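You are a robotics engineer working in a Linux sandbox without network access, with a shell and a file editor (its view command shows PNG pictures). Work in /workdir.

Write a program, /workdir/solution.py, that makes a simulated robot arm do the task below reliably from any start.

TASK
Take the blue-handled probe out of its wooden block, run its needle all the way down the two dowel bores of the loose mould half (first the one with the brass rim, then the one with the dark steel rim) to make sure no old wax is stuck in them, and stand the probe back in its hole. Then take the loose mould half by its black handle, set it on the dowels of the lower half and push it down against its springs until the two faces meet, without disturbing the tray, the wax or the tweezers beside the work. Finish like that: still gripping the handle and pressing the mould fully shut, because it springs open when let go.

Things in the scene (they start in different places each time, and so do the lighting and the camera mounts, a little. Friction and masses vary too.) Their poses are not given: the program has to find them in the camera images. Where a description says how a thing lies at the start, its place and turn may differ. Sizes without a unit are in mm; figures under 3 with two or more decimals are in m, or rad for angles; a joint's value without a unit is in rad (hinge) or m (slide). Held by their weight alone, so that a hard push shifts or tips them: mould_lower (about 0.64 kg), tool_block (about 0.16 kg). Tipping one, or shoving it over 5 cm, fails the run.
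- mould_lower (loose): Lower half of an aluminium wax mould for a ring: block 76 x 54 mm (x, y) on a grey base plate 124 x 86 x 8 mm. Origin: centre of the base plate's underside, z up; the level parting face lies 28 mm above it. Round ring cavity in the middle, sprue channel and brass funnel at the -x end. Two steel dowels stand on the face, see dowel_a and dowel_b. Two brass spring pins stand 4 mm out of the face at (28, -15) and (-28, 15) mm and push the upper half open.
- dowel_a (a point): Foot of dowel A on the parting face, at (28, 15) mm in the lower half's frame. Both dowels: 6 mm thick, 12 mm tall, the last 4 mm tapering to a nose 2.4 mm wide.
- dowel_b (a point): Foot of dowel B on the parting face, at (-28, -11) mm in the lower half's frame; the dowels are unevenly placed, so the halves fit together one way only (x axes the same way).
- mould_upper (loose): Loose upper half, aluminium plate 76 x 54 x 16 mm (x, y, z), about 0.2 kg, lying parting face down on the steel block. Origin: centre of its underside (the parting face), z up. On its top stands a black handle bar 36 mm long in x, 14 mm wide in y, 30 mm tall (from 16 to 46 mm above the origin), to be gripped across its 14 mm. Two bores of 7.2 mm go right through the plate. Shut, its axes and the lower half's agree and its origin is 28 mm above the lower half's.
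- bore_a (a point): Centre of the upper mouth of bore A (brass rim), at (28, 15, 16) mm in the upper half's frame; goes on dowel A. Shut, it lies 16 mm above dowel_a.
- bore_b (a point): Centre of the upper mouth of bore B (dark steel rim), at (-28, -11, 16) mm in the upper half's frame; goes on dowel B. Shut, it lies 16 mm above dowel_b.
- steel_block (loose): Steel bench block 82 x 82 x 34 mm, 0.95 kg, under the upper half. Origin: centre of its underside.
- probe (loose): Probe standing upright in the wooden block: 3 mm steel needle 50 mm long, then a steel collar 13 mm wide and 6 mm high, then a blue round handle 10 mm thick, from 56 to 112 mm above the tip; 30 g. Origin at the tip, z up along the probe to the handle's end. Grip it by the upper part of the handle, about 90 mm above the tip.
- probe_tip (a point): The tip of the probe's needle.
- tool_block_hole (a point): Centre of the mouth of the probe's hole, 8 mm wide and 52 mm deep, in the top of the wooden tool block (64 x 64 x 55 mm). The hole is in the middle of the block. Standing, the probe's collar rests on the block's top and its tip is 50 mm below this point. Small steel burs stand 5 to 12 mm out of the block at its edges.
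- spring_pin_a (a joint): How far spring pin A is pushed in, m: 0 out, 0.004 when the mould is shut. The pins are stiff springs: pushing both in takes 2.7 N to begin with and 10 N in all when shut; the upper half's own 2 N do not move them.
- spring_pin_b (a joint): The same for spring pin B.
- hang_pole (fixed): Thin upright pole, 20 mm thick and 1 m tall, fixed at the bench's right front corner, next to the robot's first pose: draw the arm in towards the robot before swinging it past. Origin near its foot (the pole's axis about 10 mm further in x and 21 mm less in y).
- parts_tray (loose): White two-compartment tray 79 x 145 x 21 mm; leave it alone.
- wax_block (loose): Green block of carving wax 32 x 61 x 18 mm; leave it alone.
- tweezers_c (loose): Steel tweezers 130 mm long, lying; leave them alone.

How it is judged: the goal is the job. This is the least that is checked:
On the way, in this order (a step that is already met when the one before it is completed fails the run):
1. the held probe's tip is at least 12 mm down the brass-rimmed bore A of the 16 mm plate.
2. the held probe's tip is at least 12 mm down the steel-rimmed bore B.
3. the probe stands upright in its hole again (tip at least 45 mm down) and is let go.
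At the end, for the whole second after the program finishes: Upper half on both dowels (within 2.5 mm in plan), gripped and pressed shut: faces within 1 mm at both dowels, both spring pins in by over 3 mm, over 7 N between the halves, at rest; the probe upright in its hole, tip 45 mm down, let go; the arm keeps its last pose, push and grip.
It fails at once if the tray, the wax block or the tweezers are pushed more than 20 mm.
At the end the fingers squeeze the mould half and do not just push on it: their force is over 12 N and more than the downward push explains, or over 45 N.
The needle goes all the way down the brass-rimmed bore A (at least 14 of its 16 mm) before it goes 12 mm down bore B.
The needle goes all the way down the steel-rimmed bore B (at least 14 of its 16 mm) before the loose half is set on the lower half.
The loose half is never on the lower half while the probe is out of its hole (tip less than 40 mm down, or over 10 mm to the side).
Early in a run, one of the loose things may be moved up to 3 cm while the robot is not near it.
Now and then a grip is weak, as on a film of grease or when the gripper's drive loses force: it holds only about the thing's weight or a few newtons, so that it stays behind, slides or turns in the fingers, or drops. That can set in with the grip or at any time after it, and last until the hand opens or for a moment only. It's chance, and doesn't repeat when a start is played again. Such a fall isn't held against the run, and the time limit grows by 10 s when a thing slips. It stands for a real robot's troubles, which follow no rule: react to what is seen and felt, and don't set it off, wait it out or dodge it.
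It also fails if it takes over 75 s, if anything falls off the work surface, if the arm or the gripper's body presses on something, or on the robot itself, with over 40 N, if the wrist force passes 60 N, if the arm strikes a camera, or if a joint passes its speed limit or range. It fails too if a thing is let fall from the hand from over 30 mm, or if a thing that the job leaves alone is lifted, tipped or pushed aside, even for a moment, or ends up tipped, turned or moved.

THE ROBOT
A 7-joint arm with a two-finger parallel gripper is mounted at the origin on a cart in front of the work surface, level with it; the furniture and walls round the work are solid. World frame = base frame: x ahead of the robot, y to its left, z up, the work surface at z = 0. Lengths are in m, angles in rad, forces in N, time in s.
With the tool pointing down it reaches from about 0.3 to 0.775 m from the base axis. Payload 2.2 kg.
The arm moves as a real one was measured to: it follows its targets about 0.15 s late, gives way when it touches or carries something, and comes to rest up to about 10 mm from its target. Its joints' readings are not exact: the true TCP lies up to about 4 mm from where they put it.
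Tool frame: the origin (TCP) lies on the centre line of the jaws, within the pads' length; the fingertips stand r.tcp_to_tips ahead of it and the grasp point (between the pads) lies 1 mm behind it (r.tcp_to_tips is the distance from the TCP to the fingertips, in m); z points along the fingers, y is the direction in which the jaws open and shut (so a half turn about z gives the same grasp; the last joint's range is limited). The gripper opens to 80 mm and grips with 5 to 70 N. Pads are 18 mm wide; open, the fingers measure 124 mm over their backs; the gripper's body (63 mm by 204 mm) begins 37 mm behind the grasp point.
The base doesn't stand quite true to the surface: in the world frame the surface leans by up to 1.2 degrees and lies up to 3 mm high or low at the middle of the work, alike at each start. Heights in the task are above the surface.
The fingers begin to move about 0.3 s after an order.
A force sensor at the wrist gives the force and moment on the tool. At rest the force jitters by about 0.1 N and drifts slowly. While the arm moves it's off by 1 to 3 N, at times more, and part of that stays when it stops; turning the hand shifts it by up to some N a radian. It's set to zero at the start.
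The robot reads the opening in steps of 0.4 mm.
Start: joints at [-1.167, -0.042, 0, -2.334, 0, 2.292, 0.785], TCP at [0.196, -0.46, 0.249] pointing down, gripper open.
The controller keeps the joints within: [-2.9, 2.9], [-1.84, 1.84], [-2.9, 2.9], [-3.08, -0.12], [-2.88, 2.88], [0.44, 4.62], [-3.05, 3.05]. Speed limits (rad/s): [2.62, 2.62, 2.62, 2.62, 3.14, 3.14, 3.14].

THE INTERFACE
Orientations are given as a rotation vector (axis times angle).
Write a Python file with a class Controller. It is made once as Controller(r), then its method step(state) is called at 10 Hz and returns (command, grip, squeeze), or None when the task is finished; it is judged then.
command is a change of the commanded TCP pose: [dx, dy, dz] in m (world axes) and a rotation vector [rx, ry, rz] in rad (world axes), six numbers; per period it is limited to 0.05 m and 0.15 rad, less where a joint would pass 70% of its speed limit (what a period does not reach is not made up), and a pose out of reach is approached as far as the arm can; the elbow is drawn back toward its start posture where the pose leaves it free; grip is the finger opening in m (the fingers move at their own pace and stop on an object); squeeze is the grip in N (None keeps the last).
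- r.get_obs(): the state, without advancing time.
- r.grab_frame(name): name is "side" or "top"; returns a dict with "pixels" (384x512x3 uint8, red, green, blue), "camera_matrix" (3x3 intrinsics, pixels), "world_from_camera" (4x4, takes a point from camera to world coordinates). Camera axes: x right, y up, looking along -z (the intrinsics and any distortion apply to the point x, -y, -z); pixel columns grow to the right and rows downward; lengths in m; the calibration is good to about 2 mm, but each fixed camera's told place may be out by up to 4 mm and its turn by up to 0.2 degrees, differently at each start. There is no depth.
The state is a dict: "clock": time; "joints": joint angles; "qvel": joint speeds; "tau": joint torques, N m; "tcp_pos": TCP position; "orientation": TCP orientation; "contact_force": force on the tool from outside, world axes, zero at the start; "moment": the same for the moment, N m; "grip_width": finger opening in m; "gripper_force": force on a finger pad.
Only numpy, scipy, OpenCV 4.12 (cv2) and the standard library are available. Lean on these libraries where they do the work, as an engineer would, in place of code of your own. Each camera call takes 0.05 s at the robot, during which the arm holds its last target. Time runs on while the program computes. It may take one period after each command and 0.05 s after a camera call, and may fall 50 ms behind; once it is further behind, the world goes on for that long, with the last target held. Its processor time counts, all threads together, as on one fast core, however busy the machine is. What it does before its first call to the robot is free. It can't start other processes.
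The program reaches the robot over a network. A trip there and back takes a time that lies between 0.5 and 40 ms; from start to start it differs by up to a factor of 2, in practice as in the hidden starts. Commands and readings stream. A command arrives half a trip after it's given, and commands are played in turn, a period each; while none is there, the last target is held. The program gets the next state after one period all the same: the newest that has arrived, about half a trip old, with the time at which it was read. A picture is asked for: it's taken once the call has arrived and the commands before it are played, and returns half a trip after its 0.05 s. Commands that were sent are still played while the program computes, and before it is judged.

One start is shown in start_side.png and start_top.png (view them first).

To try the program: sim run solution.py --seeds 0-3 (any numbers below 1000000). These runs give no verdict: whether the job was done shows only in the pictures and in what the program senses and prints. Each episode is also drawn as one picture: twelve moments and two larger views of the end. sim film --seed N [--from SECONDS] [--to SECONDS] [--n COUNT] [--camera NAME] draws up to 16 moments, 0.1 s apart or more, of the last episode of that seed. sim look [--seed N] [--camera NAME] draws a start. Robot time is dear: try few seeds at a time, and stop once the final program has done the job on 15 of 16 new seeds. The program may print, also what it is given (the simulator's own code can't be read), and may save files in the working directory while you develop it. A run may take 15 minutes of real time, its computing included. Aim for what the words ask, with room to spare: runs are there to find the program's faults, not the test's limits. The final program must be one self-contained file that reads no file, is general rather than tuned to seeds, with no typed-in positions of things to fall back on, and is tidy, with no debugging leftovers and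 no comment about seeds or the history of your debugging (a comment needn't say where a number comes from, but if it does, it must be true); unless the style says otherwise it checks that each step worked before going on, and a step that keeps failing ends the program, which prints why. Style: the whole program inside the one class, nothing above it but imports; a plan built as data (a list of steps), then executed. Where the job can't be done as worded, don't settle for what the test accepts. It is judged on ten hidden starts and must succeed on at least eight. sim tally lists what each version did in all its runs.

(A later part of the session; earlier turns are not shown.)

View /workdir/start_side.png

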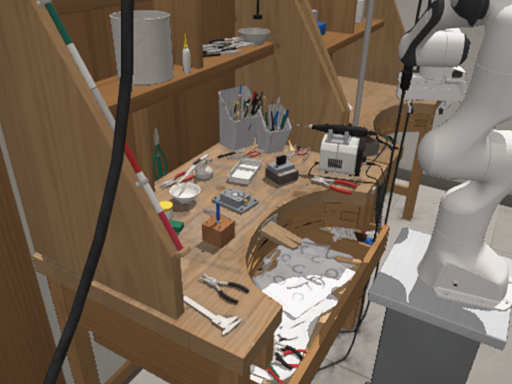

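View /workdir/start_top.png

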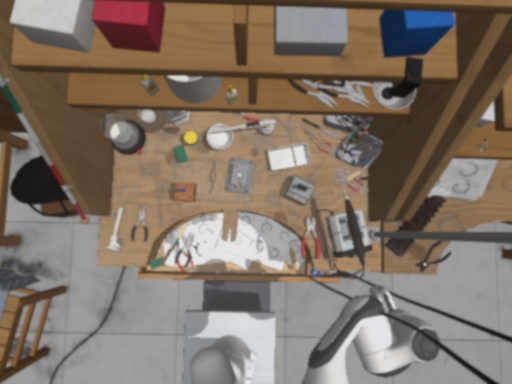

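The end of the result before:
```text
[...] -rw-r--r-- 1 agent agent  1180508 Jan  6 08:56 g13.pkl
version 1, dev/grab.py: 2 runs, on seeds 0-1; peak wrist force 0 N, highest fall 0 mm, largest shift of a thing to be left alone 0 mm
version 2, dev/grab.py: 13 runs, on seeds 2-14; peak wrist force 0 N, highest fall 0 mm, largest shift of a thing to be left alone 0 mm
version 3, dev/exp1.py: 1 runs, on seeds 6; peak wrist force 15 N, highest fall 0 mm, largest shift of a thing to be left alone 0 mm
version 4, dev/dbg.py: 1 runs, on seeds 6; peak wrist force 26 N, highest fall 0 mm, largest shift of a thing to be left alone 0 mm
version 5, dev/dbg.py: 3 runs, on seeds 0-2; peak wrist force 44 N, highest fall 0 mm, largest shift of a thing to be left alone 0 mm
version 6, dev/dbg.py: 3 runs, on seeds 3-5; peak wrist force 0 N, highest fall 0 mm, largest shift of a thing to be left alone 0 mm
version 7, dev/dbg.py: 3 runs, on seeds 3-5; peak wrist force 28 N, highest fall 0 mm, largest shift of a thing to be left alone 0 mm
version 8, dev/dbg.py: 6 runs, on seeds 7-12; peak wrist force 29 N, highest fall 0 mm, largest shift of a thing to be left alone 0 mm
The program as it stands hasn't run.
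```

```bash
cd /workdir && sed -n 699,793p solution.py
```

```bash
cd /workdir && cat > dev/sm.py <<'E'
import pickle,sys,numpy as np
np.set_printoptions(precision=1,suppress=True,linewidth=220,floatmode='fixed')
for i in sys.argv[1:]:
    log,ev=pickle.load(open(f'data/run{i}.pkl','rb'))
    print(i,'T %.1f'%log[-1]['st']['clock'],'surf',log[-1]['x'][12:15]*1e3,'lower',log[-1]['x'][22:25]*[1e3,1e3,57.3])
    w=[(round(l['st']['clock'],1),int(l['st']['gripper_force'])) for l in log if l['held'] and l['st']['gripper_force']<55]
    print('   weak',w[:8],len(w))
E
python3 dev/sm.py 2766072 2765664 2758659 2758685 2758658 2758613 2736637 2736687 100 1 0
```

```text
        self.forget(name)
        if not self.refresh(name):
            raise self.Failed(f"cannot find the {name}")

    def refresh(self, name):
        """Looks at a part in the latest pictures and follows it if it has moved."""
        found = False
        for camera, good in (("top", 0.45), ("side", 0.45)):
            marks = lambda x: self.project(camera, self.apply(self.part(name, x), self.MARKS[name]), x)
            u, v = np.rint(marks(self.x).mean(axis=0)).astype(int)
            if self.arm_mask(camera)[v - 12:v + 13, u - 12:u + 13].mean() > 0.2:
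                continue
            *p, height = self.value(name)
            p, score = self.fit_part(name, camera, height, np.r_[p, self.beside[name]], 7 if found else 12)
            if score < good:
                continue
            pixels = marks(self.with_value(name, np.r_[p[:3], height]))
            earlier = self.seen.get((name, camera))
            change = np.inf if earlier is None else np.abs(pixels - earlier).max()
            if change > 0.7:
                if earlier is not None:
                    self.say(f"the {name} has moved")
                    self.loosen(name, np.array([0.004, 0.004, 0.05, 0]) * change)
                    self.forget(name)
                if not self.fuse(lambda x: (marks(x) - pixels).ravel(), 0.25, gate=6):
                    continue
                self.seen[name, camera] = pixels
                if not found:
                    self.beside[name] = p[3:]
            found = True
        return found

    def looks_unmoved(self, name):
        """A rough check with the side camera, which also works in the hand's shadow."""
        *p, height = self.value(name)
        parts = self.scene(name, height, np.r_[p, self.beside[name]])
        return np.linalg.norm(self.match("side", parts, 12, np.eye(3)[:2])) < 0.008

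    def with_value(self, name, values):
        x = self.x.copy()
        x[self.at[name]] = values
        return x

    def probe_stands(self):
        """Whether the top camera sees blue where the standing probe's handle should be."""
        axis = self.apply(self.hole(), [[0, 0, z] for z in np.linspace(0.085, 0.112, 5)])
        u, v = np.rint(self.project("top", axis)).astype(int).T
        return self.blueness("top")[v.min() - 2:v.max() + 3, u.min() - 2:u.max() + 3].max() > 0.15

    def blueness(self, camera):
        pixels = self.frames[camera]["pixels"].astype(np.float32) + 10
        return np.log(pixels[..., 2] / pixels[..., :2].max(axis=2))

    def see_cap(self):
        """Ties the arm to the top camera by the round cap on its wrist."""
        cap = lambda x: self.hand(x) @ self.pose(z=self.TCP_TO_CAP)
        place = lambda p: [("cap", self.pose(*p) @ cap(self.x))]
        p = self.match("top", place([0, 0]), 7, np.eye(3)[:2])
        p, score = self.fit("top", place, p, np.full(2, 0.001), 10, masked=False)
        pixel = self.project("top", place(p)[0][1][:3, 3])
        if score > 0.28:
            self.fuse(lambda x: self.project("top", cap(x)[:3, 3], x) - pixel, 0.45, gate=4)

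    def see_probe(self, in_bore=False):
        """Measures where the held probe is. Returns whether it has slipped in the fingers."""
        start, pivot = self.held_pose(), self.pose(z=0.056)
        sight = start[:3, 3] - self.frames["side"]["world_from_camera"][:3, 3]
        ahead = sight * [1, 1, 0] / np.linalg.norm(sight[:2])
        axes = np.array([np.cross(ahead, [0, 0, 1]), [0, 0, 1]])
        tries = []
        for guess, handicap in ((start, 0.0), (self.blue_in_hand(), 0.04)):
            def moved(p):
                return self.shifted(guess @ pivot, np.r_[p[:2] @ axes, p[2] * ahead]) @ np.linalg.inv(pivot)
            p, score = self.fit("side", lambda p: [("probe", moved(p))], np.zeros(3),
                                np.array([0.0008, 0.001, 0.02]), 12, backdrop=self.backdrop)
            tries.append((score - handicap if self.shows_blue(moved(p)) else 0.0, moved(p)))
        score, pose = max(tries, key=lambda t: t[0])
        self.renew_backdrop()

        marks = [[0, 0, 0.005], [0, 0, 0.056]]
        pixels = self.project("side", self.apply(pose, marks))
        needle_clear = score > 0.42 and not in_bore
        sigmas = [0.4 if needle_clear else 3.0, 5.0, 0.25, 0.4]
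        def residual(x):
            return (self.project("side", self.apply(self.held_pose(x), marks), x) - pixels).ravel()
        self.loosen("held", [0.0001, 0, 0.0002, 0, 0.001, 0])
        if score < 0.2 or self.fuse(residual, sigmas, gate=4.5):
            return False
        self.say("the probe has slipped in the fingers")
        self.loosen("held", [0.0005, 0, 0.015, 0, 0.01, 0])
        if not self.fuse(residual, sigmas, gate=3):
            self.loosen("held", [0.001, 0, 0, 0, 0.2, 0])
            self.fuse(residual, sigmas)
        return True
```

```text
2766072 T 48.1 surf [-0.9 18.4 -3.0] lower [605.1 -69.5 345.1]
   weak [(10.0, 20), (10.1, 17), (10.2, 17), (10.3, 17), (10.4, 17), (10.5, 17), (10.6, 17), (10.7, 17)] 81
2765664 T 45.0 surf [ 0.0 10.1  6.0] lower [ 597.3 -106.1   16.3]
   weak [(10.1, 36), (10.2, 2)] 2
2758659 T 55.0 surf [-2.3 17.9 -6.0] lower [560.3  50.9  13.5]
   weak [(9.1, 20), (9.2, 4), (9.3, 4), (9.4, 4), (9.5, 4), (9.6, 4), (9.7, 4), (9.8, 4)] 83
2758685 T 45.4 surf [-2.2  9.9  0.5] lower [ 652.1 -112.3   11.1]
   weak [] 0
2758658 T 45.1 surf [ 0.2  8.7 -1.4] lower [615.7  95.5  14.7]
   weak [] 0
2758613 T 44.6 surf [-0.0 -3.0 -0.4] lower [602.4  60.3  -0.8]
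   weak [(9.3, 27), (9.4, 2), (9.5, 2)] 3
2736637 T 44.5 surf [-1.4 12.5 -2.1] lower [ 598.5 -118.5    7.0]
   weak [] 0
2736687 T 45.0 surf [-1.4  9.1  0.3] lower [582.0  58.5   9.6]
   weak [] 0
100 T 48.1 surf [-2.4  9.4  0.2] lower [595.3 120.0 340.6]
   weak [] 0
1 T 48.1 surf [-2.4  9.4  0.2] lower [595.3 120.0 340.6]
   weak [] 0
0 T 50.5 surf [-1.0 14.0 -3.6] lower [ 601.5 -180.2   15.5]
   weak [] 0
```

```bash
cd /workdir && python3 dev/tr.py 2758659 8.3 10.5 16.3 17.8; python3 dev/sm.py 2758659 | cut -c1-50; python3 - <<'E'
import pickle
log,ev=pickle.load(open('/workdir/data/run2758659.pkl','rb'))
print([(round(l['st']['clock'],1),round(l['st']['gripper_force']),round(l['st']['grip_width']*1e3,1),l['held']) for l in log if 31<l['st']['clock']<37.5])
E
python3 dev/tr.py 2765664 9.6 10.8 35 42
```

```text
8.4 [596.5 250.7  95.4] e [0.5 0.3 0.9] [ 0.7 -2.1  8.8] F [-0.3 -0.1 -0.1] [-1 -1 -1] 57.8 0 
8.5 [596.4 250.7  95.3] e [0.5 0.2 0.9] [ 1.5 -2.0  7.7] F [-0.0 -0.1  0.0] [-1 -1  0] 47.6 0 
8.6 [596.3 250.8  95.2] e [0.6 0.1 1.0] [ 0.6 -2.6  8.0] F [ 0.1 -0.1  0.2] [ 0 -1  0] 37.8 0 
8.7 [596.4 250.6  95.2] e [0.5 0.3 1.0] [-0.3 -3.1  7.6] F [-0.0 -0.5 -0.0] [ 0 -1  0] 27.6 0 
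8.8 [596.4 250.4  95.1] e [0.5 0.5 1.1] [ 0.3 -3.0  5.6] F [-0.2 -0.3  0.2] [-1 -1  0] 17.8 0 
8.9 [596.3 250.7  95.1] e [0.6 0.2 1.2] [ 2.0 -2.4  1.3] F [ 0.1 -0.5  0.0] [-5 -1  0] 8.7 65 
9.0 [596.4 251.1  95.4] e [0.6 0.1 3.3] [ 2.9 -1.2 -0.4] F [ 0.0  0.1 -0.3] [ 0 -1  0] 8.7 65 
9.1 [596.5 251.1  95.4] e [ 0.7 -0.0  8.0] [ 1.0 -2.0  2.5] F [-0.1  0.1 -0.2] [2 0 0] 9.4 21 
9.2 [596.9 250.5  95.9] e [ 0.2  0.4 14.6] [-0.4 -1.8  3.8] F [ 0.3  0.0 -1.0] [-2  1  0] 9.8 5 
9.3 [597.7 250.4  98.6] e [-0.8  0.4 21.3] [-1.6  0.5  3.7] F [ 0.1 -0.6 -1.3] [-2 -2 -1] 9.8 5 
9.4 [598.0 251.0 104.1] e [-1.2 -0.3 25.4] [-2.0  2.0  3.0] F [-0.3  0.2 -0.9] [-1  0 -1] 9.8 5 
9.5 [598.1 251.8 112.2] e [-1.4 -1.1 26.8] [-2.6  2.8  1.8] F [-0.4 -0.4 -0.3] [1 0 0] 9.8 5 
9.6 [598.3 251.9 122.3] e [-1.7 -1.2 26.2] [-3.2  3.3  1.1] F [-0.6  1.0 -0.9] [0 0 0] 9.8 5 
9.7 [598.6 251.2 132.9] e [-2.0 -0.6 25.1] [-3.2  3.5  1.2] F [-0.0  0.3 -0.3] [-1  0  0] 9.8 5 
9.8 [598.4 250.8 142.9] e [-1.9 -0.0 24.6] [-2.5  3.7  1.7] F [ 0.1  0.3 -0.6] [-2 -1  0] 9.8 5 
9.9 [598.1 250.9 152.3] e [-1.6 -0.2 24.7] [-1.9  4.2  1.6] F [ 0.6 -0.4 -0.3] [-2  1  0] 9.8 5 
10.0 [598.6 251.6 162.0] e [-2.2 -0.9 22.2] [-2.0  5.2  1.0] F [ 0.6  0.2 -0.6] [-1  2  0] 9.8 5 
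10.1 [599.9 252.0 171.9] e [-3.5 -1.3 17.0] [-2.5  5.8  0.6] F [ 0.2 -0.3 -0.7] [ 0 -1  0] 9.8 5 
10.2 [600.2 251.5 180.6] e [-3.7 -0.8 10.6] [-2.4  5.0  0.7] F [-0.2 -0.2 -0.2] [ 0 -3  0] 9.8 5 
10.3 [599.2 250.9 187.2] e [-2.5 -0.1  7.5] [-1.2  3.1  1.3] F [-0.5  0.6  0.0] [-2  0  0] 9.8 5 
10.4 [598.2 251.0 191.4] e [-1.6 -5.5  6.7] [-0.7  1.8  1.7] F [-0.7 -0.8  0.6] [-1  0  0] 9.8 5 
10.5 [597.8 251.2 193.6] e [ -1.3 -16.5   7.9] [-0.5  1.8  1.7] F [-0.1 -0.3 -0.4] [0 0 0] 9.8 5 
16.4 [ 590.4 -180.0  127.6] e [-0.2 -0.7 -3.7] [-1.2 -1.4 -5.8] F [0.2 0.5 0.0] [ 2 -1  0] 9.8 5 
16.5 [ 590.2 -180.9  125.8] e [ 0.0  0.2 -3.7] [-1.3 -1.4 -1.6] F [ 0.5 -0.0  0.7] [ 0  0 -1] 9.8 5 
16.6 [ 589.9 -181.8  124.0] e [ 0.3  1.1 -3.7] [-1.8 -1.2  1.3] F [-0.4 -0.1  0.4] [-2  1 -1] 9.8 5 
16.7 [ 590.0 -181.5  122.3] e [ 0.2  0.8 -3.8] [-1.6 -1.1 -0.1] F [0.4 0.3 0.4] [-2  1 -1] 9.8 5 
16.8 [ 590.4 -180.3  120.5] e [-0.1 -0.3 -3.8] [-0.5 -1.5 -4.6] F [0.2 0.3 0.0] [ 1 -1 -1] 9.8 5 
16.9 [ 590.6 -180.0  118.9] e [-0.4 -0.6 -4.0] [-0.5 -1.0 -2.6] F [0.5 0.1 0.7] [3 1 1] 9.8 5 
17.0 [ 590.3 -181.2  117.6] e [-0.2  0.6 -4.6] [-0.6 -0.5  4.2] F [-0.1  0.0  0.8] [1 2 0] 9.8 5 
17.1 [ 590.1 -182.1  116.1] e [ 0.1  1.4 -3.8] [-1.0 -0.3  5.0] F [-0.1  0.0  1.7] [-2  8 -3] 8.7 66 T
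17.2 [ 590.5 -181.5  115.8] e [-0.3  1.1 -0.5] [ 2.0 -0.1 -7.3] F [-0.6 -0.2  4.9] [-10  27   0] 8.7 65 T
17.3 [ 590.7 -181.1  115.8] e [-0.6  0.8 -0.5] [ 3.1  0.2 -9.9] F [-0.4 -0.7  4.0] [-9 19  2] 8.7 65 T
17.4 [ 590.0 -182.3  115.4] e [0.2 1.9 3.8] [ 1.5 -0.6 14.3] F [-0.4  0.6  3.9] [22  5  0] 8.7 65 
17.6 [ 590.1 -181.9  115.4] e [0.0 1.3 7.8] [ 0.1 -0.3 14.3] F [-0.0  0.4  4.1] [8 5 0] 8.7 65 
17.7 [ 590.5 -181.3  116.0] e [-0.4  0.8 11.3] [0.1 0.7 9.3] F [-0.3 -0.1 -0.0] [-4  4 -3] 8.7 65 
2758659 T 55.0 surf [-2.3 17.9 -6.0] lower [560.3 
   weak [(9.1, 20), (9.2, 4), (9.3, 4), (9.4, 4), 
[(31.0, 65, 8.7, 'probe'), (31.1, 65, 8.7, 'probe'), (31.2, 65, 8.7, 'probe'), (31.3, 65, 8.7, None), (31.4, 65, 8.7, None), (31.5, 65, 8.7, None), (31.6, 65, 8.7, None), (31.7, 0, 12.1, None), (31.8, 0, 21.2, None), (31.9, 0, 31.0, None), (32.0, 0, 40.8, None), (32.1, 0, 48.8, None), (32.2, 0, 49.9, None), (32.3, 0, 53.3, None), (32.4, 0, 62.4, None), (32.5, 0, 72.2, None), (32.6, 0, 79.0, None), (32.7, 0, 79.8, None), (32.8, 0, 80.1, None), (32.9, 0, 80.1, None), (33.0, 0, 80.1, None), (33.1, 0, 80.1, None), (33.2, 0, 80.1, None), (33.3, 0, 80.1, None), (33.4, 0, 80.1, None), (33.5, 0, 80.1, None), (33.6, 0, 80.1, None), (33.7, 0, 80.1, None), (33.8, 0, 80.1, None), (33.9, 0, 80.1, None), (34.4, 0, 80.1, None), (34.5, 0, 80.1, None), (34.6, 0, 80.1, None), (34.7, 0, 76.7, None), (34.8, 0, 67.7, None), (34.9, 0, 57.8, None), (35.0, 0, 51.0, None), (35.1, 0, 50.3, None), (35.2, 0, 49.9, None), (35.3, 0, 49.9, None), (35.4, 0, 49.9, None), (35.5, 0, 49.9, None), (35.6, 0, 49.9, None), (35.7, 0, 49.9, None), (35.8, 0, 49.9, None), (35.9, 0, 49.9, None), (36.0, 0, 49.9, None), (36.1, 0, 49.9, None), (36.2, 0, 49.9, None), (36.3, 0, 49.9, None), (36.4, 0, 49.9, None), (36.5, 0, 49.9, None), (36.6, 0, 49.9, None), (36.7, 0, 49.9, None), (36.8, 0, 49.9, None), (36.9, 0, 49.9, None), (37.0, 0, 49.9, None), (37.1, 0, 49.9, None), (37.2, 0, 49.9, None), (37.3, 0, 49.9, None), (37.4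, 0, 49.9, None)]
9.7 [646.2 228.4 111.3] e [-1.0 -2.1 27.0] [-2.6  2.8 -9.9] F [ 0.8  0.3 -1.4] [-5  3  0] 8.7 65 
9.8 [646.5 228.0 121.4] e [-1.3 -1.7 26.4] [-3.5  2.7 -4.8] F [-0.8  1.1 -0.9] [3 2 3] 8.7 65 
9.8 [647.2 226.2 132.1] e [-2.0 -0.1 25.2] [-5.5  2.4  9.3] F [-0.3 -0.8  0.6] [-3  0 -1] 8.7 65 
9.9 [647.1 225.8 142.1] e [-1.9  0.3 24.7] [-5.1  2.6  8.8] F [-0.8 -0.7  0.8] [-7 -1 -2] 8.7 65 
10.1 [646.1 228.3 151.6] e [-0.9 -2.1 24.7] [-4.5  3.4 -9.8] F [ 0.1 -1.0 -0.1] [-3  1  0] 9.1 37 
10.2 [646.2 230.3 161.3] e [-1.3 -4.1 22.1] [ -3.4   4.9 -13.2] F [ 0.4  1.6 -0.2] [7 4 4] 9.8 2 
10.2 [648.2 228.4 171.1] e [-3.3 -2.2 17.0] [-3.8  5.4  5.3] F [ 0.7 -0.4 -0.7] [-1  0 -1] 8.7 65 
10.3 [649.0 226.0 179.8] e [-4.0  0.3 10.8] [-2.6  4.9 10.8] F [ 0.7 -0.9 -0.6] [-5 -5 -2] 8.7 65 
10.4 [647.7 226.1 186.3] e [-2.5  0.3  7.9] [-1.3  2.9  0.3] F [ 0.1  0.6 -0.3] [-4  0 -2] 8.7 65 
10.6 [646.3 227.8 190.5] e [-5.3 -3.8  7.3] [-0.6  1.9 -9.3] F [ 0.4  0.6 -0.3] [4 2 0] 8.7 65 
10.7 [646.0 227.8 192.7] e [-13.3  -9.1   8.7] [-0.7  1.7 -6.5] F [-0.5  0.5 -0.2] [3 2 2] 8.7 65 
10.8 [646.8 226.3 194.9] e [-26.9 -15.6  10.1] [-3.1  4.0  4.9] F [ 0.3  0.3 -0.4] [ 3 -4  1] 8.7 65 
35.0 [551.9 132.0  65.4] e [-0.6  0.6  0.5] [ 3.0  1.0 -0.1] F [-0.0 -0.0  0.2] [-2 -2  0] 49.9 0 
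35.1 [551.8 132.1  65.4] e [-0.5  0.5  0.5] [ 2.8  0.9 -0.3] F [0.2 0.2 0.0] [0 0 0] 49.9 0 
35.2 [551.8 132.4  65.4] e [-0.5  0.2  0.5] [ 2.5  0.9 -0.7] F [-0.2  0.4 -0.5] [0 0 0] 49.9 0 
35.3 [551.7 132.6  65.4] e [-0.4 -0.0  0.5] [ 2.4  0.8 -1.1] F [-0.0 -0.1  0.1] [ 0 -1 -1] 49.9 0 
35.4 [551.7 132.7  65.4] e [-0.4 -0.1  0.5] [ 2.3  0.8 -1.1] F [-0.2  0.2 -0.2] [0 1 0] 49.9 0 
35.5 [551.7 132.7  65.4] e [-0.4 -0.1  0.5] [ 2.4  0.8 -1.1] F [ 0.0  0.0 -0.0] [0 0 0] 46.5 0 
35.6 [551.7 132.7  65.4] e [-0.4 -0.0  0.5] [ 2.3  0.8 -1.1] F [ 0.0  0.1 -0.3] [ 0  0 -1] 37.4 0 
35.7 [551.7 132.6  65.4] e [-0.4  0.0  0.5] [ 2.3  0.8 -1.0] F [-0.3  0.1  0.0] [ 0 -1  0] 27.6 0 
35.8 [551.7 132.6  65.4] e [-0.4 -0.0  0.5] [ 2.3  0.8 -1.0] F [ 0.2 -0.1  0.1] [0 0 0] 17.8 0 
35.9 [551.7 132.7  65.5] e [-0.4 -0.1  0.4] [ 2.2  0.9 -1.1] F [-0.3  0.2 -0.3] [4 1 0] 13.6 65 
36.0 [551.7 132.7  65.5] e [-0.5 -0.0  2.2] [ 2.1  0.9 -1.1] F [-0.1 -0.1 -0.3] [-1  0  0] 13.6 65 
36.1 [551.7 132.7  65.5] e [-0.4 -0.0  5.8] [ 2.1  0.9 -1.1] F [-0.4 -0.2 -0.3] [-3  1  0] 13.6 65 
36.2 [551.8 132.8  65.7] e [-0.5 -0.1 10.9] [ 2.0  1.2 -1.1] F [-0.1 -0.2 -2.1] [0 0 0] 13.6 65 
36.3 [552.2 133.0  67.1] e [-1.0 -0.3 13.0] [ 1.6  2.4 -1.2] F [ 0.0  0.3 -2.4] [1 0 0] 13.6 65 
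36.4 [552.8 133.2  70.9] e [-1.6 -0.6 11.0] [ 1.1  3.4 -1.3] F [-0.1 -0.1 -2.7] [0 1 0] 13.6 65 
36.5 [553.4 133.4  76.4] e [-2.2 -0.8  5.5] [ 0.7  3.8 -1.4] F [-0.3  0.5 -2.2] [ 0  0 -1] 13.6 65 
36.6 [553.6 133.6  81.3] e [-2.4 -1.0  0.7] [ 0.5  3.6 -1.4] F [-0.2 -0.3 -1.9] [ 1 -1  1] 13.6 65 
36.7 [553.2 133.5  83.5] e [-2.0 -0.9  1.1] [ 0.1  4.5 -1.4] F [-0.2 -0.3 -1.4] [ 1 -1  0] 13.6 65 
36.8 [551.5 133.1  82.6] e [ 0.6 -5.0  4.8] [  0.8   1.6 -32.1] F [-0.2 -1.5 -2.1] [0 1 0] 13.6 65 
36.9 [550.3 132.8  81.8] e [  3.7 -13.9   8.3] [  1.1  -0.5 -93.5] F [-0.0 -0.3 -2.1] [ 1 -3  0] 13.6 65 
37.0 [551.3 131.7  83.6] e [  5.3 -26.7   9.2] [   0.2    2.3 -172.6] F [-1.1  0.2 -3.2] [10  2  2] 13.6 65 
37.1 [553.2 125.8  87.2] e [  6.8 -39.2   5.7] [  -1.7    4.1 -249.8] F [ 0.3  0.5 -2.2] [12  2  0] 13.6 65 
37.2 [556.0 113.9  90.8] e [  7.6 -45.6   2.0] [  -1.8    4.1 -308.0] F [ 0.9  0.2 -0.2] [8 1 2] 13.6 65 
37.3 [559.1  97.2  93.5] e [  8.0 -47.4  -0.7] [  -0.9    3.7 -341.0] F [-0.5  2.0 -0.7] [8 0 1] 13.6 65 
37.4 [562.0  77.7  94.0] e [  8.7 -46.2  -1.2] [  -0.4    4.0 -353.7] F [ 1.0  0.3 -1.8] [ 0 -1  0] 13.6 65 
37.5 [564.1  58.3  93.8] e [ 10.1 -45.2  -1.0] [  -0.7    4.3 -358.8] F [ 0.2 -1.7 -3.9] [-2  3  0] 13.6 65 
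37.6 [567.0  40.0  93.7] e [ 10.7 -45.2  -0.9] [  -0.0    4.4 -360.9] F [ 0.6  1.0 -2.0] [2 1 1] 13.6 65 
37.7 [570.2  22.1  93.8] e [ 11.1 -45.7  -1.0] [   0.3    2.8 -361.9] F [ 0.1  0.1 -3.6] [3 0 1] 13.6 65 
37.8 [573.5   4.0  94.0] e [ 11.3 -46.0  -1.2] [   0.7    2.5 -362.2] F [ 0.5  0.5 -2.2] [5 0 1] 13.6 65 
37.9 [576.7 -14.4  94.1] e [ 11.7 -46.0  -1.3] [   1.1    2.6 -362.3] F [-0.1 -0.7 -0.9] [3 0 1] 13.6 65 
38.0 [579.7 -32.9  94.3] e [ 12.1 -45.9  -1.5] [   1.5    2.8 -362.3] F [-0.8  0.7 -1.5] [ 3 -1  1] 13.6 65 
38.1 [582.8 -51.2  94.5] e [ 11.7 -41.4  -1.6] [   1.9    3.1 -331.5] F [-1.6 -0.2 -3.3] [ 4 -1  0] 13.6 65 
38.2 [585.9 -69.4  94.7] e [ 10.4 -32.3  -1.8] [   2.5    3.3 -270.0] F [ 0.1 -0.9 -4.1] [ 5 -1  1] 13.6 65 
38.3 [588.8 -86.6  94.8] e [  8.3 -19.7  -1.9] [   3.1    3.2 -186.0] F [ 1.1 -0.5 -3.1] [-1 -1  0] 13.6 65 
38.4 [591.3 -99.7  94.5] e [ 5.8 -6.6 -1.7] [  3.0   2.6 -93.3] F [ 1.1 -2.1 -2.1] [-5 -2  0] 13.6 65 
38.5 [ 593.3 -107.3   93.9] e [ 3.8  0.9 -1.1] [  2.4   1.8 -28.5] F [ 0.7 -0.4 -2.1] [-1 -2  0] 13.6 65 
38.6 [ 594.7 -109.4   93.4] e [ 2.5  3.1 -0.5] [ 2.5  0.3 -6.3] F [ 0.5 -2.1 -2.1] [-10  -1   1] 13.6 65 
38.7 [ 595.9 -105.7   92.9] e [ 1.3 -0.6 -0.1] [  0.7   0.3 -13.0] F [ 0.4 -1.4 -1.9] [9 0 0] 13.6 65 
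38.8 [ 596.5 -102.3   92.6] e [ 0.8 -4.1  0.2] [ -0.4  -0.3 -20.8] F [ 0.5  0.2 -1.8] [13 -2  2] 13.6 65 
38.9 [ 596.5 -102.2   92.4] e [ 0.7 -4.3  0.4] [ -1.7  -0.4 -20.4] F [ 0.4 -0.5 -2.4] [ 8 -1  1] 13.6 65 
39.0 [ 596.7 -103.5   92.4] e [ 0.5 -2.9  0.4] [ -1.7  -0.3 -18.8] F [ 0.5 -1.2 -2.0] [ 4 -2  1] 13.6 65 
39.1 [ 596.9 -104.6   92.3] e [ 0.3 -1.9  0.5] [ -2.0  -0.4 -17.7] F [ 0.6 -1.4 -1.8] [ 3 -2  0] 13.6 65 
39.2 [ 596.9 -105.0   92.1] e [ 0.3 -1.5  0.8] [ -2.4  -0.9 -17.0] F [ 0.6 -0.4 -1.8] [ 5 -3  0] 13.6 65 
39.3 [ 596.7 -105.1   91.6] e [ 0.6 -1.4  1.2] [ -2.8  -2.1 -16.4] F [ 0.2 -0.4 -1.8] [ 6 -1  1] 13.6 65 
39.4 [ 596.6 -105.3   91.6] e [ 0.7 -1.2 -1.6] [ -2.9  -2.5 -15.8] F [-0.0 -0.0 -0.4] [-1  0  1] 13.6 65 
39.5 [ 596.8 -105.5   92.2] e [ 0.5 -0.9 -5.1] [ -3.0  -1.8 -15.2] F [-0.1 -0.1 -0.0] [0 0 0] 13.6 65 
39.6 [ 597.1 -105.7   92.0] e [ 0.1 -0.7 -7.9] [ -2.3  -0.3 -14.7] F [-0.5 -0.3  0.6] [0 1 0] 13.6 65 
39.7 [ 597.3 -105.6   90.3] e [-0.0 -0.9 -9.1] [ -1.4   0.3 -14.4] F [-0.4 -0.0  0.8] [ 0  0 -1] 13.6 65 
39.8 [ 597.1 -105.5   86.9] e [ 0.1 -0.9 -8.6] [ -0.7   0.2 -13.7] F [ 0.0  0.6 -0.3] [1 1 0] 13.6 65 
39.9 [ 596.8 -105.7   83.1] e [ 0.4 -0.8 -7.7] [ -0.4   0.2 -12.3] F [-0.8 -0.8 -0.2] [ 1  1 -1] 13.6 65 
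40.0 [ 596.6 -105.9   79.8] e [ 0.6 -0.6 -6.2] [ -0.6   0.5 -10.2] F [-0.4 -0.2  0.4] [ 0  1 -1] 13.6 65 
40.1 [ 596.4 -106.1   76.9] e [ 0.8 -0.4 -5.1] [-0.6  0.8 -9.6] F [ 0.2 -0.1 -0.2] [0 1 0] 13.6 65 
40.2 [ 596.3 -106.1   74.4] e [ 0.9 -0.3 -4.3] [ -0.2   1.0 -10.0] F [-0.1 -0.3 -0.0] [-1  1  0] 13.6 65 
40.3 [ 596.2 -106.1   72.4] e [ 1.0 -0.3 -4.1] [ 0.0  1.3 -9.8] F [ 0.2 -0.6  0.2] [0 1 0] 13.6 65 
40.4 [ 596.2 -106.1   70.7] e [ 1.0 -0.3 -4.3] [-0.0  1.5 -9.3] F [-0.0 -0.1 -0.4] [1 0 0] 13.6 65 
40.5 [ 596.4 -106.2   69.3] e [ 0.8 -0.2 -4.7] [-0.1  2.0 -8.7] F [-0.7  0.2  3.3] [10 17  0] 13.6 65 T
40.6 [ 597.0 -106.3   69.3] e [ 0.1 -0.1 -6.5] [-0.4  3.5 -7.9] F [-0.6 -0.4  2.5] [4 7 1] 13.6 65 T
40.7 [ 597.1 -106.3   69.0] e [ 0.0 -0.1 -8.0] [-0.8  3.7 -7.5] F [-1.0 -0.2  4.8] [ 7 23  1] 13.6 65 T
40.8 [ 597.1 -106.3   68.9] e [-0.0 -0.1 -9.7] [-1.1  4.1 -7.3] F [-1.3 -0.4  6.0] [ 8 26  1] 13.6 65 T
40.9 [ 597.3 -106.3   68.6] e [-0.2 -0.1 -0.5] [-1.2  4.8 -7.2] F [-1.9 -0.0  8.1] [ 9 36  1] 13.6 65 T
41.0 [ 597.3 -106.4   68.4] e [-0.3 -0.1 -0.5] [-1.4  5.3 -7.1] F [-1.8  0.1  9.5] [11 44  0] 13.6 65 T
41.1 [ 597.2 -106.7   68.4] e [-0.1  0.3  1.0] [-0.0  4.7 -5.0] F [ 2.5 -1.2  3.1] [-23 -56  -5] 13.6 65 
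41.2 [ 596.5 -107.0   67.5] e [0.6 0.7 5.0] [ 2.3  1.5 -2.0] F [ 2.2 -1.5  2.8] [-26 -53   0] 13.6 65 
41.3 [ 596.9 -106.9   66.8] e [0.3 0.5 7.2] [ 1.8  1.1 -2.5] F [-0.4 -0.8  0.3] [-3  3  0] 13.6 65 
41.4 [ 598.2 -106.8   68.8] e [-0.4  2.8  5.2] [ 5.1 15.9 -2.5] F [ 0.5 -0.9 -0.3] [ 0 -3 -1] 13.6 65 
41.5 [ 598.6 -106.8   71.7] e [-0.7  2.8  2.2] [ 4.3 16.2 -2.4] F [-0.2 -0.1 -0.2] [0 1 0] 13.6 65 
41.6 [ 598.6 -105.8   73.4] e [-0.6  1.8  0.6] [ 3.6 11.6 -2.3] F [ 0.4 -1.5 -0.0] [-8 -2  0] 13.6 65 
41.7 [ 599.0 -102.8   73.9] e [-0.7 -1.3  0.0] [ 0.0  4.1 -3.8] F [-0.1 -0.1  0.3] [ 4 -2  0] 13.6 65 
41.8 [ 599.3 -102.1   74.3] e [-1.1 -2.0 -0.4] [-1.4  3.0 -3.8] F [0.1 0.0 0.0] [ 4 -4  0] 13.6 65 
41.9 [ 599.0 -103.8   74.2] e [-0.7 -0.3 -0.3] [-0.8  2.7 -2.0] F [-0.2 -0.6  0.0] [-1 -5  0] 13.6 65
```

```bash
cd /workdir && python3 dev/tr.py 2758659 37.6 40; python3 - <<'E'
import pickle,numpy as np
np.set_printoptions(precision=1,suppress=True,linewidth=220,floatmode='fixed')
for i,a,b in((2758659,15,17.1),(2766072,46,48.1),(2765664,9,11)):
  log,ev=pickle.load(open(f'/workdir/data/run{i}.pkl','rb'))
  L=[l for l in log if a<l['st']['clock']<b];q0=np.array(L[0]['st']['joints']);print(q0)
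  for l in L:print('%.2f'%l['st']['clock'],(l['st']['joints']-q0)*1e3,np.array(l['st']['qvel'])[[0,2,4,6]]*1e3,l['cmd']*1e3)
E
```

```text
37.6 [ 569.0 -156.9   59.5] e [-1.1 -1.7  0.3] [ 1.1  0.5 -8.8] F [-0.1 -0.4  0.5] [-6 -1  0] 49.9 0 
37.7 [ 568.7 -157.2   59.4] e [-0.8 -1.3  0.4] [-0.8  0.6 -7.3] F [ 0.6 -0.2  0.3] [-5 -2 -1] 49.9 0 
37.8 [ 568.6 -157.6   59.3] e [-0.7 -0.9  0.5] [-2.2  0.8 -6.7] F [ 0.2 -0.7  0.3] [-7 -2 -1] 49.9 0 
37.9 [ 568.5 -157.8   59.2] e [-0.6 -0.7  0.6] [ -0.2   0.0 -11.5] F [ 0.1 -0.6  0.3] [-7 -1 -1] 49.9 0 
38.0 [ 568.5 -157.5   59.2] e [-0.6 -1.0  0.6] [  1.2  -0.6 -15.4] F [ 0.3 -0.7  0.2] [-6 -2 -1] 49.9 0 
38.1 [ 568.5 -157.5   59.1] e [-0.6 -1.1  0.6] [  0.2  -0.4 -11.6] F [ 0.2  0.5 -0.2] [3 0 1] 49.9 0 
38.2 [ 568.1 -158.7   59.0] e [-0.2  0.2  0.7] [-2.2 -0.1  0.5] F [-0.2  0.7  0.3] [-1  0  0] 49.9 0 
38.3 [ 567.8 -159.6   58.9] e [0.1 1.1 0.8] [-3.7  0.1  3.6] F [-0.3 -0.5  0.1] [-5  1 -1] 49.9 0 
38.4 [ 568.1 -158.6   58.9] e [-0.2  0.1  0.9] [-0.4 -1.1 -6.1] F [-0.1  0.3  0.0] [-2  1  0] 49.9 0 
38.5 [ 568.6 -156.9   58.9] e [-0.7 -1.6  0.8] [  0.9  -1.6 -13.7] F [0.2 0.4 0.3] [ 2 -1  1] 46.5 0 
38.6 [ 568.5 -157.2   59.1] e [-0.6 -1.3  0.7] [ 0.5 -1.4 -6.7] F [ 0.2 -0.1  0.9] [ 5 -2  1] 37.4 0 
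38.7 [ 567.7 -159.8   59.0] e [0.2 1.2 0.7] [-1.0 -1.3  8.6] F [ 0.7 -0.8  0.3] [-3  0 -1] 27.6 0 
38.8 [ 567.4 -160.6   59.0] e [0.5 2.1 0.8] [-2.1 -1.1  5.7] F [ 0.5 -0.4  0.5] [-8  1 -3] 17.8 0 
38.9 [ 568.0 -158.6   58.9] e [-0.1  0.0  0.9] [  0.9  -2.0 -16.5] F [-0.3 -0.7  0.4] [-4  3  1] 13.6 65 
39.0 [ 568.4 -156.9   59.0] e [-0.5 -1.6  2.6] [  0.6  -2.0 -17.9] F [ 0.3  0.2 -0.4] [-1 -2  2] 13.6 65 
39.1 [ 568.2 -157.9   58.9] e [-0.2 -0.6  6.2] [ 0.5 -2.3  1.6] F [0.4 1.8 0.3] [ 9 -1 -1] 14.0 6 
39.2 [ 567.9 -159.6   59.4] e [ 0.0  1.1 11.0] [ 0.6 -1.5  7.9] F [-0.3 -0.4 -0.9] [-3  7 -3] 14.0 6 
39.3 [ 568.9 -159.4   62.2] e [-1.0  1.0 11.8] [ 1.7  1.1 -4.6] F [-0.5 -0.3 -0.4] [-6  9 -1] 14.0 6 
39.4 [ 570.1 -158.1   66.9] e [-2.2 -0.3  8.9] [  2.3   2.5 -14.5] F [ 0.3 -0.3 -0.3] [-1  8  1] 14.0 6 
39.5 [ 570.7 -158.2   72.5] e [-2.9 -0.3  3.3] [ 1.4  3.3 -7.7] F [ 0.2  0.4 -0.7] [2 1 2] 14.0 6 
39.6 [ 570.4 -159.4   77.0] e [-2.7  0.9 -1.3] [0.8 4.0 6.6] F [-0.1  0.1 -0.2] [ 1 -2 -2] 14.0 6 
39.7 [ 569.8 -159.6   78.6] e [0.0 0.0 0.0] [0.0 0.0 0.0] F [-0.5 -0.8  1.6] [-7 -1 -3] 14.0 6 
39.8 [ 568.8 -158.2   77.5] e [ 1.0 -1.4  1.0] [  1.7  -2.9 -19.9] F [ 0.4 -0.5  0.7] [-4 -1  0] 14.0 6 
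39.9 [ 568.5 -157.9   77.2] e [ 1.3 -1.7  1.3] [  1.6  -3.6 -16.5] F [-0.2 -0.0 -0.0] [10  2  4] 14.0 6 
[-0.2  0.4 -0.1 -2.0  0.1  2.4 -0.9]
15.08 [0.0 0.0 0.0 0.0 0.0 0.0 0.0] [-30.4  30.5 -10.2  -0.1] [ 0.0  0.0 -3.0 -0.1 -0.1 -0.5]
15.18 [-2.3  5.7  2.8 -0.1 -1.4  5.4 -0.0] [-16.5  24.9 -13.7   0.0] [-0.2 -0.2 -3.0  1.4 -0.6 -3.2]
15.28 [-3.3 11.0  5.2 -0.7 -2.6 11.3  0.0] [-11.4  19.6 -11.2   1.1] [ 0.2 -0.4 -2.9  3.8 -1.4 -7.7]
15.38 [-4.7 16.1  7.2 -1.5 -3.0 17.3  0.0] [-18.1  19.1  -1.7   1.1] [ 0.9 -0.3 -2.8 -4.0  1.3  5.1]
15.48 [-7.5 21.1  9.2 -2.3 -3.0 23.3  0.0] [-38.9  23.0   2.9   2.1] [ 0.2  0.5 -1.9 -2.5  0.7  1.7]
15.58 [-10.9  26.3  11.5  -2.4  -3.0  29.1  -0.0] [-27.2  22.6   0.0  -0.2] [-0.2  0.2 -1.9 -0.5  0.0 -1.2]
15.68 [-12.5  31.3  13.5  -2.4  -4.1  34.6  -0.0] [ -4.0  20.6 -23.2   3.2] [ 0.0 -0.4 -1.8  4.0 -1.5 -6.8]
15.78 [-12.7  35.3  15.1  -2.4  -6.1  38.9   0.7] [  1.1  13.9 -20.0  17.2] [ -0.3  -0.2  -1.8   6.8  -2.4 -11.6]
15.88 [-13.2  38.5  16.4  -2.4  -6.7  42.4   2.8] [-16.9  14.9  -0.3  26.0] [-0.0  0.1 -1.8 -8.6  2.9 15.2]
15.98 [-16.1  41.4  18.3  -2.4  -6.7  45.5   6.2] [-44.2  22.4  -0.9  44.9] [ 0.2  0.7 -1.8 -0.9  0.2  2.7]
16.08 [-20.0  44.6  20.7  -2.4  -6.7  48.6   7.6] [-24.3  19.4  -8.4  -0.2] [-0.1  0.1 -1.8 -0.9  0.2 -1.2]
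16.18 [-21.1  47.9  22.6  -2.4  -8.5  51.9   7.6] [  1.8  20.8 -20.0   2.2] [-0.2 -0.6 -1.8  4.5 -1.6 -8.3]
16.28 [-21.1  51.4  24.7  -2.4 -10.4  55.4   7.6] [ -1.9  15.6 -13.8  -1.3] [-0.2 -0.2 -1.8  3.6 -1.3 -8.1]
16.38 [-21.3  54.9  25.6  -2.4 -10.8  58.9   8.6] [-9.5  8.4 -2.6 18.4] [ 0.3  0.0 -1.8 -3.4  1.1  7.4]
16.48 [-23.7  58.3  26.5  -2.5 -10.8  62.4  11.2] [-34.7  12.1  -3.2  33.0] [ 0.3  0.7 -1.8 -4.0  1.2 18.0]
16.58 [-26.9  61.6  28.2  -2.5 -10.8  65.9  12.4] [-25.0  19.0   1.3   0.0] [ -0.2   0.3  -1.8  -0.8   0.2 -10.2]
16.68 [-28.4  64.9  30.3  -2.5 -12.1  69.3  12.4] [ -7.2  21.9 -40.7   0.4] [ -0.0  -0.4  -1.8  10.6  -3.7 -18.8]
16.78 [-28.5  68.2  32.8  -2.5 -15.3  72.8  12.4] [ -0.8  20.3 -13.4  -1.0] [-0.1 -0.7 -1.8  0.8 -0.4 -4.1]
16.88 [-28.8  71.3  33.7  -2.5 -15.4  76.3  15.0] [-15.5   4.5  -1.3  54.2] [ 0.1  0.1 -1.8 -7.8  2.3 53.3]
16.98 [-31.6  73.7  34.6  -2.5 -15.4  79.2  19.7] [-37.5  12.7  -0.7  32.1] [ 0.0  0.8 -1.9 -3.6  1.0 11.5]
17.08 [-35.5  76.6  37.1  -2.5 -16.3  82.2  19.5] [-34.8  41.1 -51.3 -44.7] [  0.0  -0.0  -0.7   8.7  -2.7 -59.6]
[-0.2  0.6  0.1 -2.0 -0.0  2.6  0.9]
46.05 [0.0 0.0 0.0 0.0 0.0 0.0 0.0] [ 22.3 -20.9  -0.6   0.5] [-0.0 -0.2 -1.8  1.7 -0.5  3.9]
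46.15 [ 2.0  0.1 -2.3  0.1  3.1  0.1  1.9] [ 26.3 -33.0  93.5  81.8] [  0.0   0.0  -1.8 -22.8   0.9  87.4]
46.25 [ 4.1  0.9 -5.1  0.4 11.0  0.5  5.7] [ 12.2 -16.0  53.3   0.7] [-0.0 -0.1 -1.8 -1.6  0.1 -1.2]
46.35 [ 6.2  2.2 -6.7  0.5 11.4  2.1 -0.5] [  36.1  -28.0  -11.0 -212.1] [  0.0   0.2  -1.8  22.2  -0.9 -89.9]
46.45 [ 10.4   3.5 -10.5   0.5  11.1   3.7 -15.8] [ 42.8 -40.9  -3.0 -72.8] [-12.8   1.5   8.1   7.3  44.0   3.3]
46.55 [ 12.9   4.6 -13.0   0.5  11.7   5.1 -11.4] [  6.2 -11.2  43.7 173.8] [  8.6  -1.1  -8.6  -7.5 -23.7  60.8]
46.65 [ 13.0   4.8 -13.6   0.6  16.4   4.9  -0.5] [ 1.9 -3.3 41.6 38.0] [ -0.8   0.2  -4.6 -11.3  -4.0  21.9]
46.75 [ 13.0   4.9 -13.6   0.6  17.0   4.8  -2.1] [ -1.9  -1.4  -0.6 -99.8] [ -1.8   0.5  -4.0  17.5   7.6 -85.1]
46.85 [ 13.3   6.9 -13.6   1.4  17.0   5.0 -13.9] [   5.1    3.0   -4.4 -108.0] [-0.9 -0.1 -3.2 -0.8  0.5 -1.1]
46.95 [ 14.1   7.3 -14.4   1.8  17.5   5.0 -11.8] [  4.6  -8.2  39.8 134.5] [ -0.6  -0.1  -2.0 -13.5   2.5  83.2]
47.05 [ 14.8   7.4 -15.3   1.7  20.4   5.0  -3.0] [ 8.3 -8.4 18.2 38.6] [-0.5  0.0 -1.4  1.0  1.7 -1.9]
47.15 [ 16.1   7.5 -16.3   1.7  20.4   5.0  -7.6] [  14.7  -10.7   -0.8 -161.6] [ -0.4   0.2  -1.1  13.1   1.5 -81.4]
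47.25 [ 17.1   7.6 -17.3   1.8  20.4   5.0 -17.6] [  8.6  -5.8  -2.3 -37.2] [-0.2 -0.0 -0.5  0.3  0.6  0.1]
47.35 [ 17.7   7.6 -17.9   1.7  20.8   5.1 -13.1] [  8.6  -5.6  28.6 151.8] [ -0.1  -0.2  -0.3 -14.2   0.3  85.9]
47.45 [ 18.6   7.6 -19.0   1.7  22.9   5.1  -4.7] [ 6.7 -9.1 13.6 26.3] [-0.1  0.2 -0.3  2.3  0.2 -8.6]
47.55 [ 19.5   7.6 -19.7   1.8  22.9   5.0 -10.1] [  11.7   -3.6   -2.4 -175.5] [ -0.0   0.1  -0.1  11.2   0.4 -77.4]
47.65 [ 20.1   7.6 -20.2   1.7  22.9   5.0 -19.1] [  4.0  -0.5  -0.2 -13.9] [ 0.0 -0.1  0.1  0.5 -0.2  0.3]
47.75 [ 20.4   7.6 -20.6   1.7  23.3   5.0 -14.2] [ 10.3  -8.1  28.1 148.1] [ -0.0  -0.2   0.0 -12.3  -0.2  83.3]
47.85 [ 21.4   7.6 -21.7   1.7  25.2   5.0  -6.2] [10.2 -8.5 10.7 21.5] [  0.0   0.0   0.0   3.8  -0.3 -12.6]
47.95 [ 22.0   7.6 -22.1   1.7  25.3   5.0 -11.6] [   0.2    3.5   -4.5 -170.5] [  0.1   0.2   0.0   7.8   0.4 -70.9]
48.05 [ 22.0   7.7 -22.1   1.7  25.3   5.1 -19.1] [ 1.5  0.9 -1.5  0.3] [ 0.1 -0.0  0.3  1.1 -0.6  0.9]
[ 0.3  0.7  0.1 -1.7 -0.1  2.4 -0.2]
9.05 [0.0 0.0 0.0 0.0 0.0 0.0 0.0] [  5.6 -10.8  -2.4 -34.6] [ -0.4   0.0   0.5  11.1   4.6 -28.3]
9.15 [ 2.1 -0.0 -1.7  0.0  0.0  0.0 -4.5] [ 43.1 -27.4  -2.7 -56.4] [ -4.6  -2.0   5.9  -8.7  29.6 -25.9]
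9.25 [ 6.2  0.0 -4.3  0.0  0.7  0.1 -5.8] [ 33.0 -26.8  43.4  -2.3] [-1.0 -0.8  4.6  0.4  0.2 35.1]
9.35 [ 8.5 -0.3 -7.6  0.6  8.4  0.1 -5.8] [ 15.9 -42.1 104.4   2.5] [ -0.2   0.7   7.1 -21.4  -8.4  39.1]
9.45 [  8.9  -4.2 -10.4   0.7  13.2  -1.1  -5.8] [ -0.9 -13.5   0.8   1.3] [ -0.2   0.4   9.5  21.0   8.2 -33.6]
9.55 [  9.8 -13.0 -10.7   0.7  13.2  -8.1 -13.7] [  28.8   -3.3   -0.0 -146.3] [  0.2  -0.7   9.4  -1.3  -0.1 -46.6]
9.65 [ 13.3 -26.5 -11.2   0.7  13.2 -20.6 -19.4] [16.7 -1.7  1.5  2.3] [ 0.1 -0.4  9.5  3.8  1.1  1.7]
9.75 [ 13.8 -43.4 -12.7   0.7  17.1 -37.2 -17.7] [  4.8 -41.4  82.8  84.4] [ -0.3   0.8   9.4 -14.9  -5.9  66.6]
9.85 [ 14.0 -61.3 -16.5   0.7  24.5 -54.5 -11.3] [  1.9 -29.1  63.9  24.6] [  1.8   1.0   9.8 -12.1  -5.3  21.8]
9.95 [ 14.5 -78.2 -17.5   0.7  26.0 -71.2 -12.9] [  22.4    0.5    0.5 -107.1] [  1.8   0.2   9.9  25.8   9.2 -88.2]
10.05 [ 18.6 -93.5 -17.5   1.5  26.0 -86.9 -27.3] [  54.6    1.2    0.4 -143.6] [ 0.2 -0.9  9.5  1.2  0.3 -2.2]
10.15 [  23.1 -106.2  -19.0    7.4   26.1 -104.3  -27.6] [ 21.1 -32.2  20.1 145.8] [-2.9 -1.3  6.4  2.8  1.1 44.8]
10.25 [  23.6 -117.3  -23.5   16.5   30.5 -123.8  -15.4] [ -0.5 -60.1  50.0  60.7] [ -1.3   1.2   4.5 -18.1  -7.0  32.0]
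10.35 [  23.6 -129.3  -27.6   21.0   32.9 -141.1  -14.7] [ -1.9 -14.2  -2.5 -24.8] [ -0.1   0.0   2.3  11.3   4.3 -19.1]
10.45 [  24.6 -140.5  -27.7   21.1   32.9 -154.6  -24.2] [  25.0   -0.6    0.5 -142.2] [  2.3  -0.1   4.2   4.0   1.2 -56.8]
10.55 [  27.6 -147.8  -27.6   21.0   32.9 -163.1  -30.8] [25.4  1.2 -1.5  1.0] [ -1.4  -3.4   1.4  16.3 -32.6  13.5]
10.65 [  28.2 -151.5  -28.1   21.0   33.6 -167.1  -28.2] [  2.6 -19.5  28.9 121.1] [-8.4 -5.3  3.6  2.2  0.6 32.0]
10.75 [  28.2 -155.1  -31.4   20.6   37.6 -167.4  -21.9] [ -1.6 -43.0  46.4  -1.6] [-12.6  -7.8   3.6  -0.1   0.1   0.4]
10.85 [  27.9 -165.9  -35.4    8.8   39.8 -167.4  -22.9] [-11.0 -19.4  -1.8 -64.5] [-16.8 -10.5   0.0  -0.3  -0.0  -0.7]
10.95 [  25.6 -190.1  -36.4  -22.5   40.6 -166.4  -31.2] [-33.0  -8.1  13.8 -81.5] [-16.7 -10.9   0.0  -1.1  -0.5  -2.4]
```

```bash
cd /workdir/dev && cat > ctl4.py <<'E'
import ctl3
from ctl3 import *
def run(seed,ff=[1]*7,eps=[.006,.003,.006,.003,.003,.003,.003],ki=.15,tv=0.1,kv=.15,kr=.1,verbose=False):
    rng=np.random.default_rng(seed);k=rng.uniform(.8,1.15,7)*rng.uniform(.8,1.1)
    a=Arm([-.1+rng.uniform(-.2,.3),.4,rng.uniform(-.15,.15),-2.,0,2.4,-.8],FB*k,rng.uniform(.09,.16),rng.uniform(.7,1.1))
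    T,_=fk(a.q);R=Rot.from_euler('xz',[np.pi,np.pi/2]).as_matrix();p=T[:3,3].copy();bias=rng.normal(0,.0007,3)
    ref=[];tags=[]
    def go(d,n,tag,lin=False):
        p0=ref[-1] if ref else p
        for i in range(1,n+1):
            u=i/n;ref.append(p0+np.array(d)*(u if lin else u*u*(3-2*u)));tags.append(tag)
    go([0,0,0],10,'mv');go([.03,.1,0],12,'mv');go([0,0,0],6,'hold');go([0,0,0],2,'still');go([0,0,-.019],7,'app',1);go([0,0,-.007],4,'app',1);go([0,0,-.016],9,'in',1)
    go([0,0,0],3,'hold');go([0,0,.016],4,'out',1);go([0,0,.03],4,'mv',1);go([.05,.03,0],8,'mv');go([0,0,0],6,'hold');go([0,0,0],2,'still');go([0,0,-.019],7,'app',1);go([0,0,-.007],4,'app',1);go([0,0,-.016],9,'in',1);go([0,0,0],4,'hold');go([0,0,0],10,'still')
    I=np.zeros(6);E=[];Vs=[];Y=[]
    for i,x in enumerate(ref):
        q=a.q;T,J=fk(q);Jp=np.linalg.pinv(J)
        e=err(x,R,T);ed=err(ref[max(i-2,0)],R,T);v=np.r_[(x-ref[max(i-1,0)])*10,0,0,0]
        dq=Jp@(e+kv*v)-np.array(tv)*(Jp@J@a.v)-.2*q[2]*(np.eye(7)-Jp@J)[:,2]
        w=Jp.T@(np.array(ff)*FB*np.clip(dq/np.array(eps),-1,1))
        off=np.linalg.solve(KxB+Jp.T@KqB@Jp,w)
        sp=np.linalg.norm(x-ref[max(i-4,0)])
        ed[:3]+=np.cross(ed[3:],[0,0,-.09])
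        if sp<.012:I[:3]+=ki*np.clip(ed[:3],-.002,.002)*[1,1,.3];I[3:]+=kr*np.clip(ed[3:],-.008,.008)*[.3,.3,1]
        c=off+I;c[:3]+=x+bias
        a.step(c[:3],Rot.from_rotvec(c[3:]).as_matrix()@R)
        T,_=fk(a.q);tip=T[:3,3]+.09*T[:3,2]-(x+[0,0,-.09]);E.append(tip);Vs.append(np.linalg.norm(J[:3]@a.v));Y.append(err(x,R,T)[5])
        if verbose:print(tags[i],tip*1e3,I[:3]*1e3,err(x,R,T)[3:]*1e3)
    E=np.array(E)*1e3;tags=np.array(tags);n=np.linalg.norm(E[:,:2],axis=1);Y=np.array(Y)*1e3
    return n[tags=='in'].mean(),n[tags=='in'].max(),n[tags=='out'].max(),np.array(Vs)[tags=='still'].mean()*1e3,n[tags=='still'].mean(),abs(Y[tags=='in']).mean()/10,abs(np.diff(Y)[tags[1:]=='in']).mean()/10
def ev(kw):
    r=np.array([run(s,**kw) for s in range(12)]);return kw,r.mean(0),r.max(0)
if __name__=='__main__':
  f1=[1,1,1,1,1,1,.7];e1=[.006,.003,.006,.003,.003,.003,.01];e2=[.008,.003,.008,.003,.006,.003,.01];e3=[.01,.004,.01,.004,.01,.005,.012]
  f2=[.8,1,.8,1,.8,1,.7]
  L=[dict(),dict(ff=f1,eps=e1),dict(ff=f1,eps=e2),dict(ff=f1,eps=e3),dict(ff=f2,eps=e2),dict(ff=f2,eps=e1),dict(ff=f1,eps=e2,tv=.05),dict(ff=f1,eps=e2,tv=[.03,.1,.03,.1,.03,.1,.03]),dict(ff=f1,eps=e2,tv=.14),dict(ff=f1,eps=e2,ki=.1),dict(ff=f1,eps=e3,tv=.06),dict(ff=f2,eps=e3)]
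  for kw,r,m in Pool(4).map(ev,L):print(kw,'\n   ',r*10,m*10)
E
time python3 ctl4.py
```

```text
{} 
    [ 4.6  7.4 14.4 27.3  7.1  2.2  0.4] [ 9.2 12.4 28.6 93.4 17.7  3.6  2.5]
{'ff': [1, 1, 1, 1, 1, 1, 0.7], 'eps': [0.006, 0.003, 0.006, 0.003, 0.003, 0.003, 0.01]} 
    [ 4.4  6.6 14.5 26.7  6.9  3.6  0.3] [ 7.6 11.6 28.6 94.9 17.5  7.1  0.9]
{'ff': [1, 1, 1, 1, 1, 1, 0.7], 'eps': [0.008, 0.003, 0.008, 0.003, 0.006, 0.003, 0.01]} 
    [ 4.3  6.8 14.4 27.4  7.0  4.1  0.3] [ 7.2 11.8 28.3 97.5 17.5  7.5  1.0]
{'ff': [1, 1, 1, 1, 1, 1, 0.7], 'eps': [0.01, 0.004, 0.01, 0.004, 0.01, 0.005, 0.012]} 
    [ 4.7  7.7 13.4 14.1  5.5  3.6  0.2] [ 8.2 13.3 29.6 28.1 10.6  6.7  0.9]
{'ff': [0.8, 1, 0.8, 1, 0.8, 1, 0.7], 'eps': [0.008, 0.003, 0.008, 0.003, 0.006, 0.003, 0.01]} 
    [ 4.5  7.2 14.4 27.4  7.2  2.9  0.2] [ 8.1 14.0 28.2 95.6 17.6  5.0  0.7]
{'ff': [0.8, 1, 0.8, 1, 0.8, 1, 0.7], 'eps': [0.006, 0.003, 0.006, 0.003, 0.003, 0.003, 0.01]} 
    [ 4.4  6.8 14.9 27.4  7.1  2.9  0.2] [ 7.7 10.8 28.6 95.4 17.6  5.5  0.9]
{'ff': [1, 1, 1, 1, 1, 1, 0.7], 'eps': [0.008, 0.003, 0.008, 0.003, 0.006, 0.003, 0.01], 'tv': 0.05} 
    [ 4.5  7.2 14.8 36.2  7.3  3.8  0.3] [  7.6  12.4  29.2 115.1  17.1   7.5   1.1]
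{'ff': [1, 1, 1, 1, 1, 1, 0.7], 'eps': [0.008, 0.003, 0.008, 0.003, 0.006, 0.003, 0.01], 'tv': [0.03, 0.1, 0.03, 0.1, 0.03, 0.1, 0.03]} 
    [ 4.2  6.8 14.2 27.3  6.9  3.7  0.2] [ 7.1 11.5 27.5 97.6 17.6  6.7  0.9]
{'ff': [1, 1, 1, 1, 1, 1, 0.7], 'eps': [0.008, 0.003, 0.008, 0.003, 0.006, 0.003, 0.01], 'tv': 0.14} 
    [ 4.2  7.1 13.9 20.0  5.6  3.6  0.2] [ 7.4 12.5 26.3 85.9 11.5  5.6  0.5]
{'ff': [1, 1, 1, 1, 1, 1, 0.7], 'eps': [0.008, 0.003, 0.008, 0.003, 0.006, 0.003, 0.01], 'ki': 0.1} 
    [ 4.5  7.1 12.8 25.1  6.6  4.1  0.3] [ 8.4 13.2 28.9 93.8 17.0  7.5  1.0]
{'ff': [1, 1, 1, 1, 1, 1, 0.7], 'eps': [0.01, 0.004, 0.01, 0.004, 0.01, 0.005, 0.012], 'tv': 0.06} 
    [ 4.8  8.3 12.9 18.3  5.6  3.8  0.2] [ 7.7 13.7 28.2 31.3  9.1  9.0  0.7]
{'ff': [0.8, 1, 0.8, 1, 0.8, 1, 0.7], 'eps': [0.01, 0.004, 0.01, 0.004, 0.01, 0.005, 0.012]} 
    [ 4.8  8.2 13.1 14.0  5.8  3.3  0.2] [ 7.9 14.5 29.2 28.3 10.5  6.3  0.4]

real	0m6.691s
user	0m24.920s
sys	0m0.132s
```

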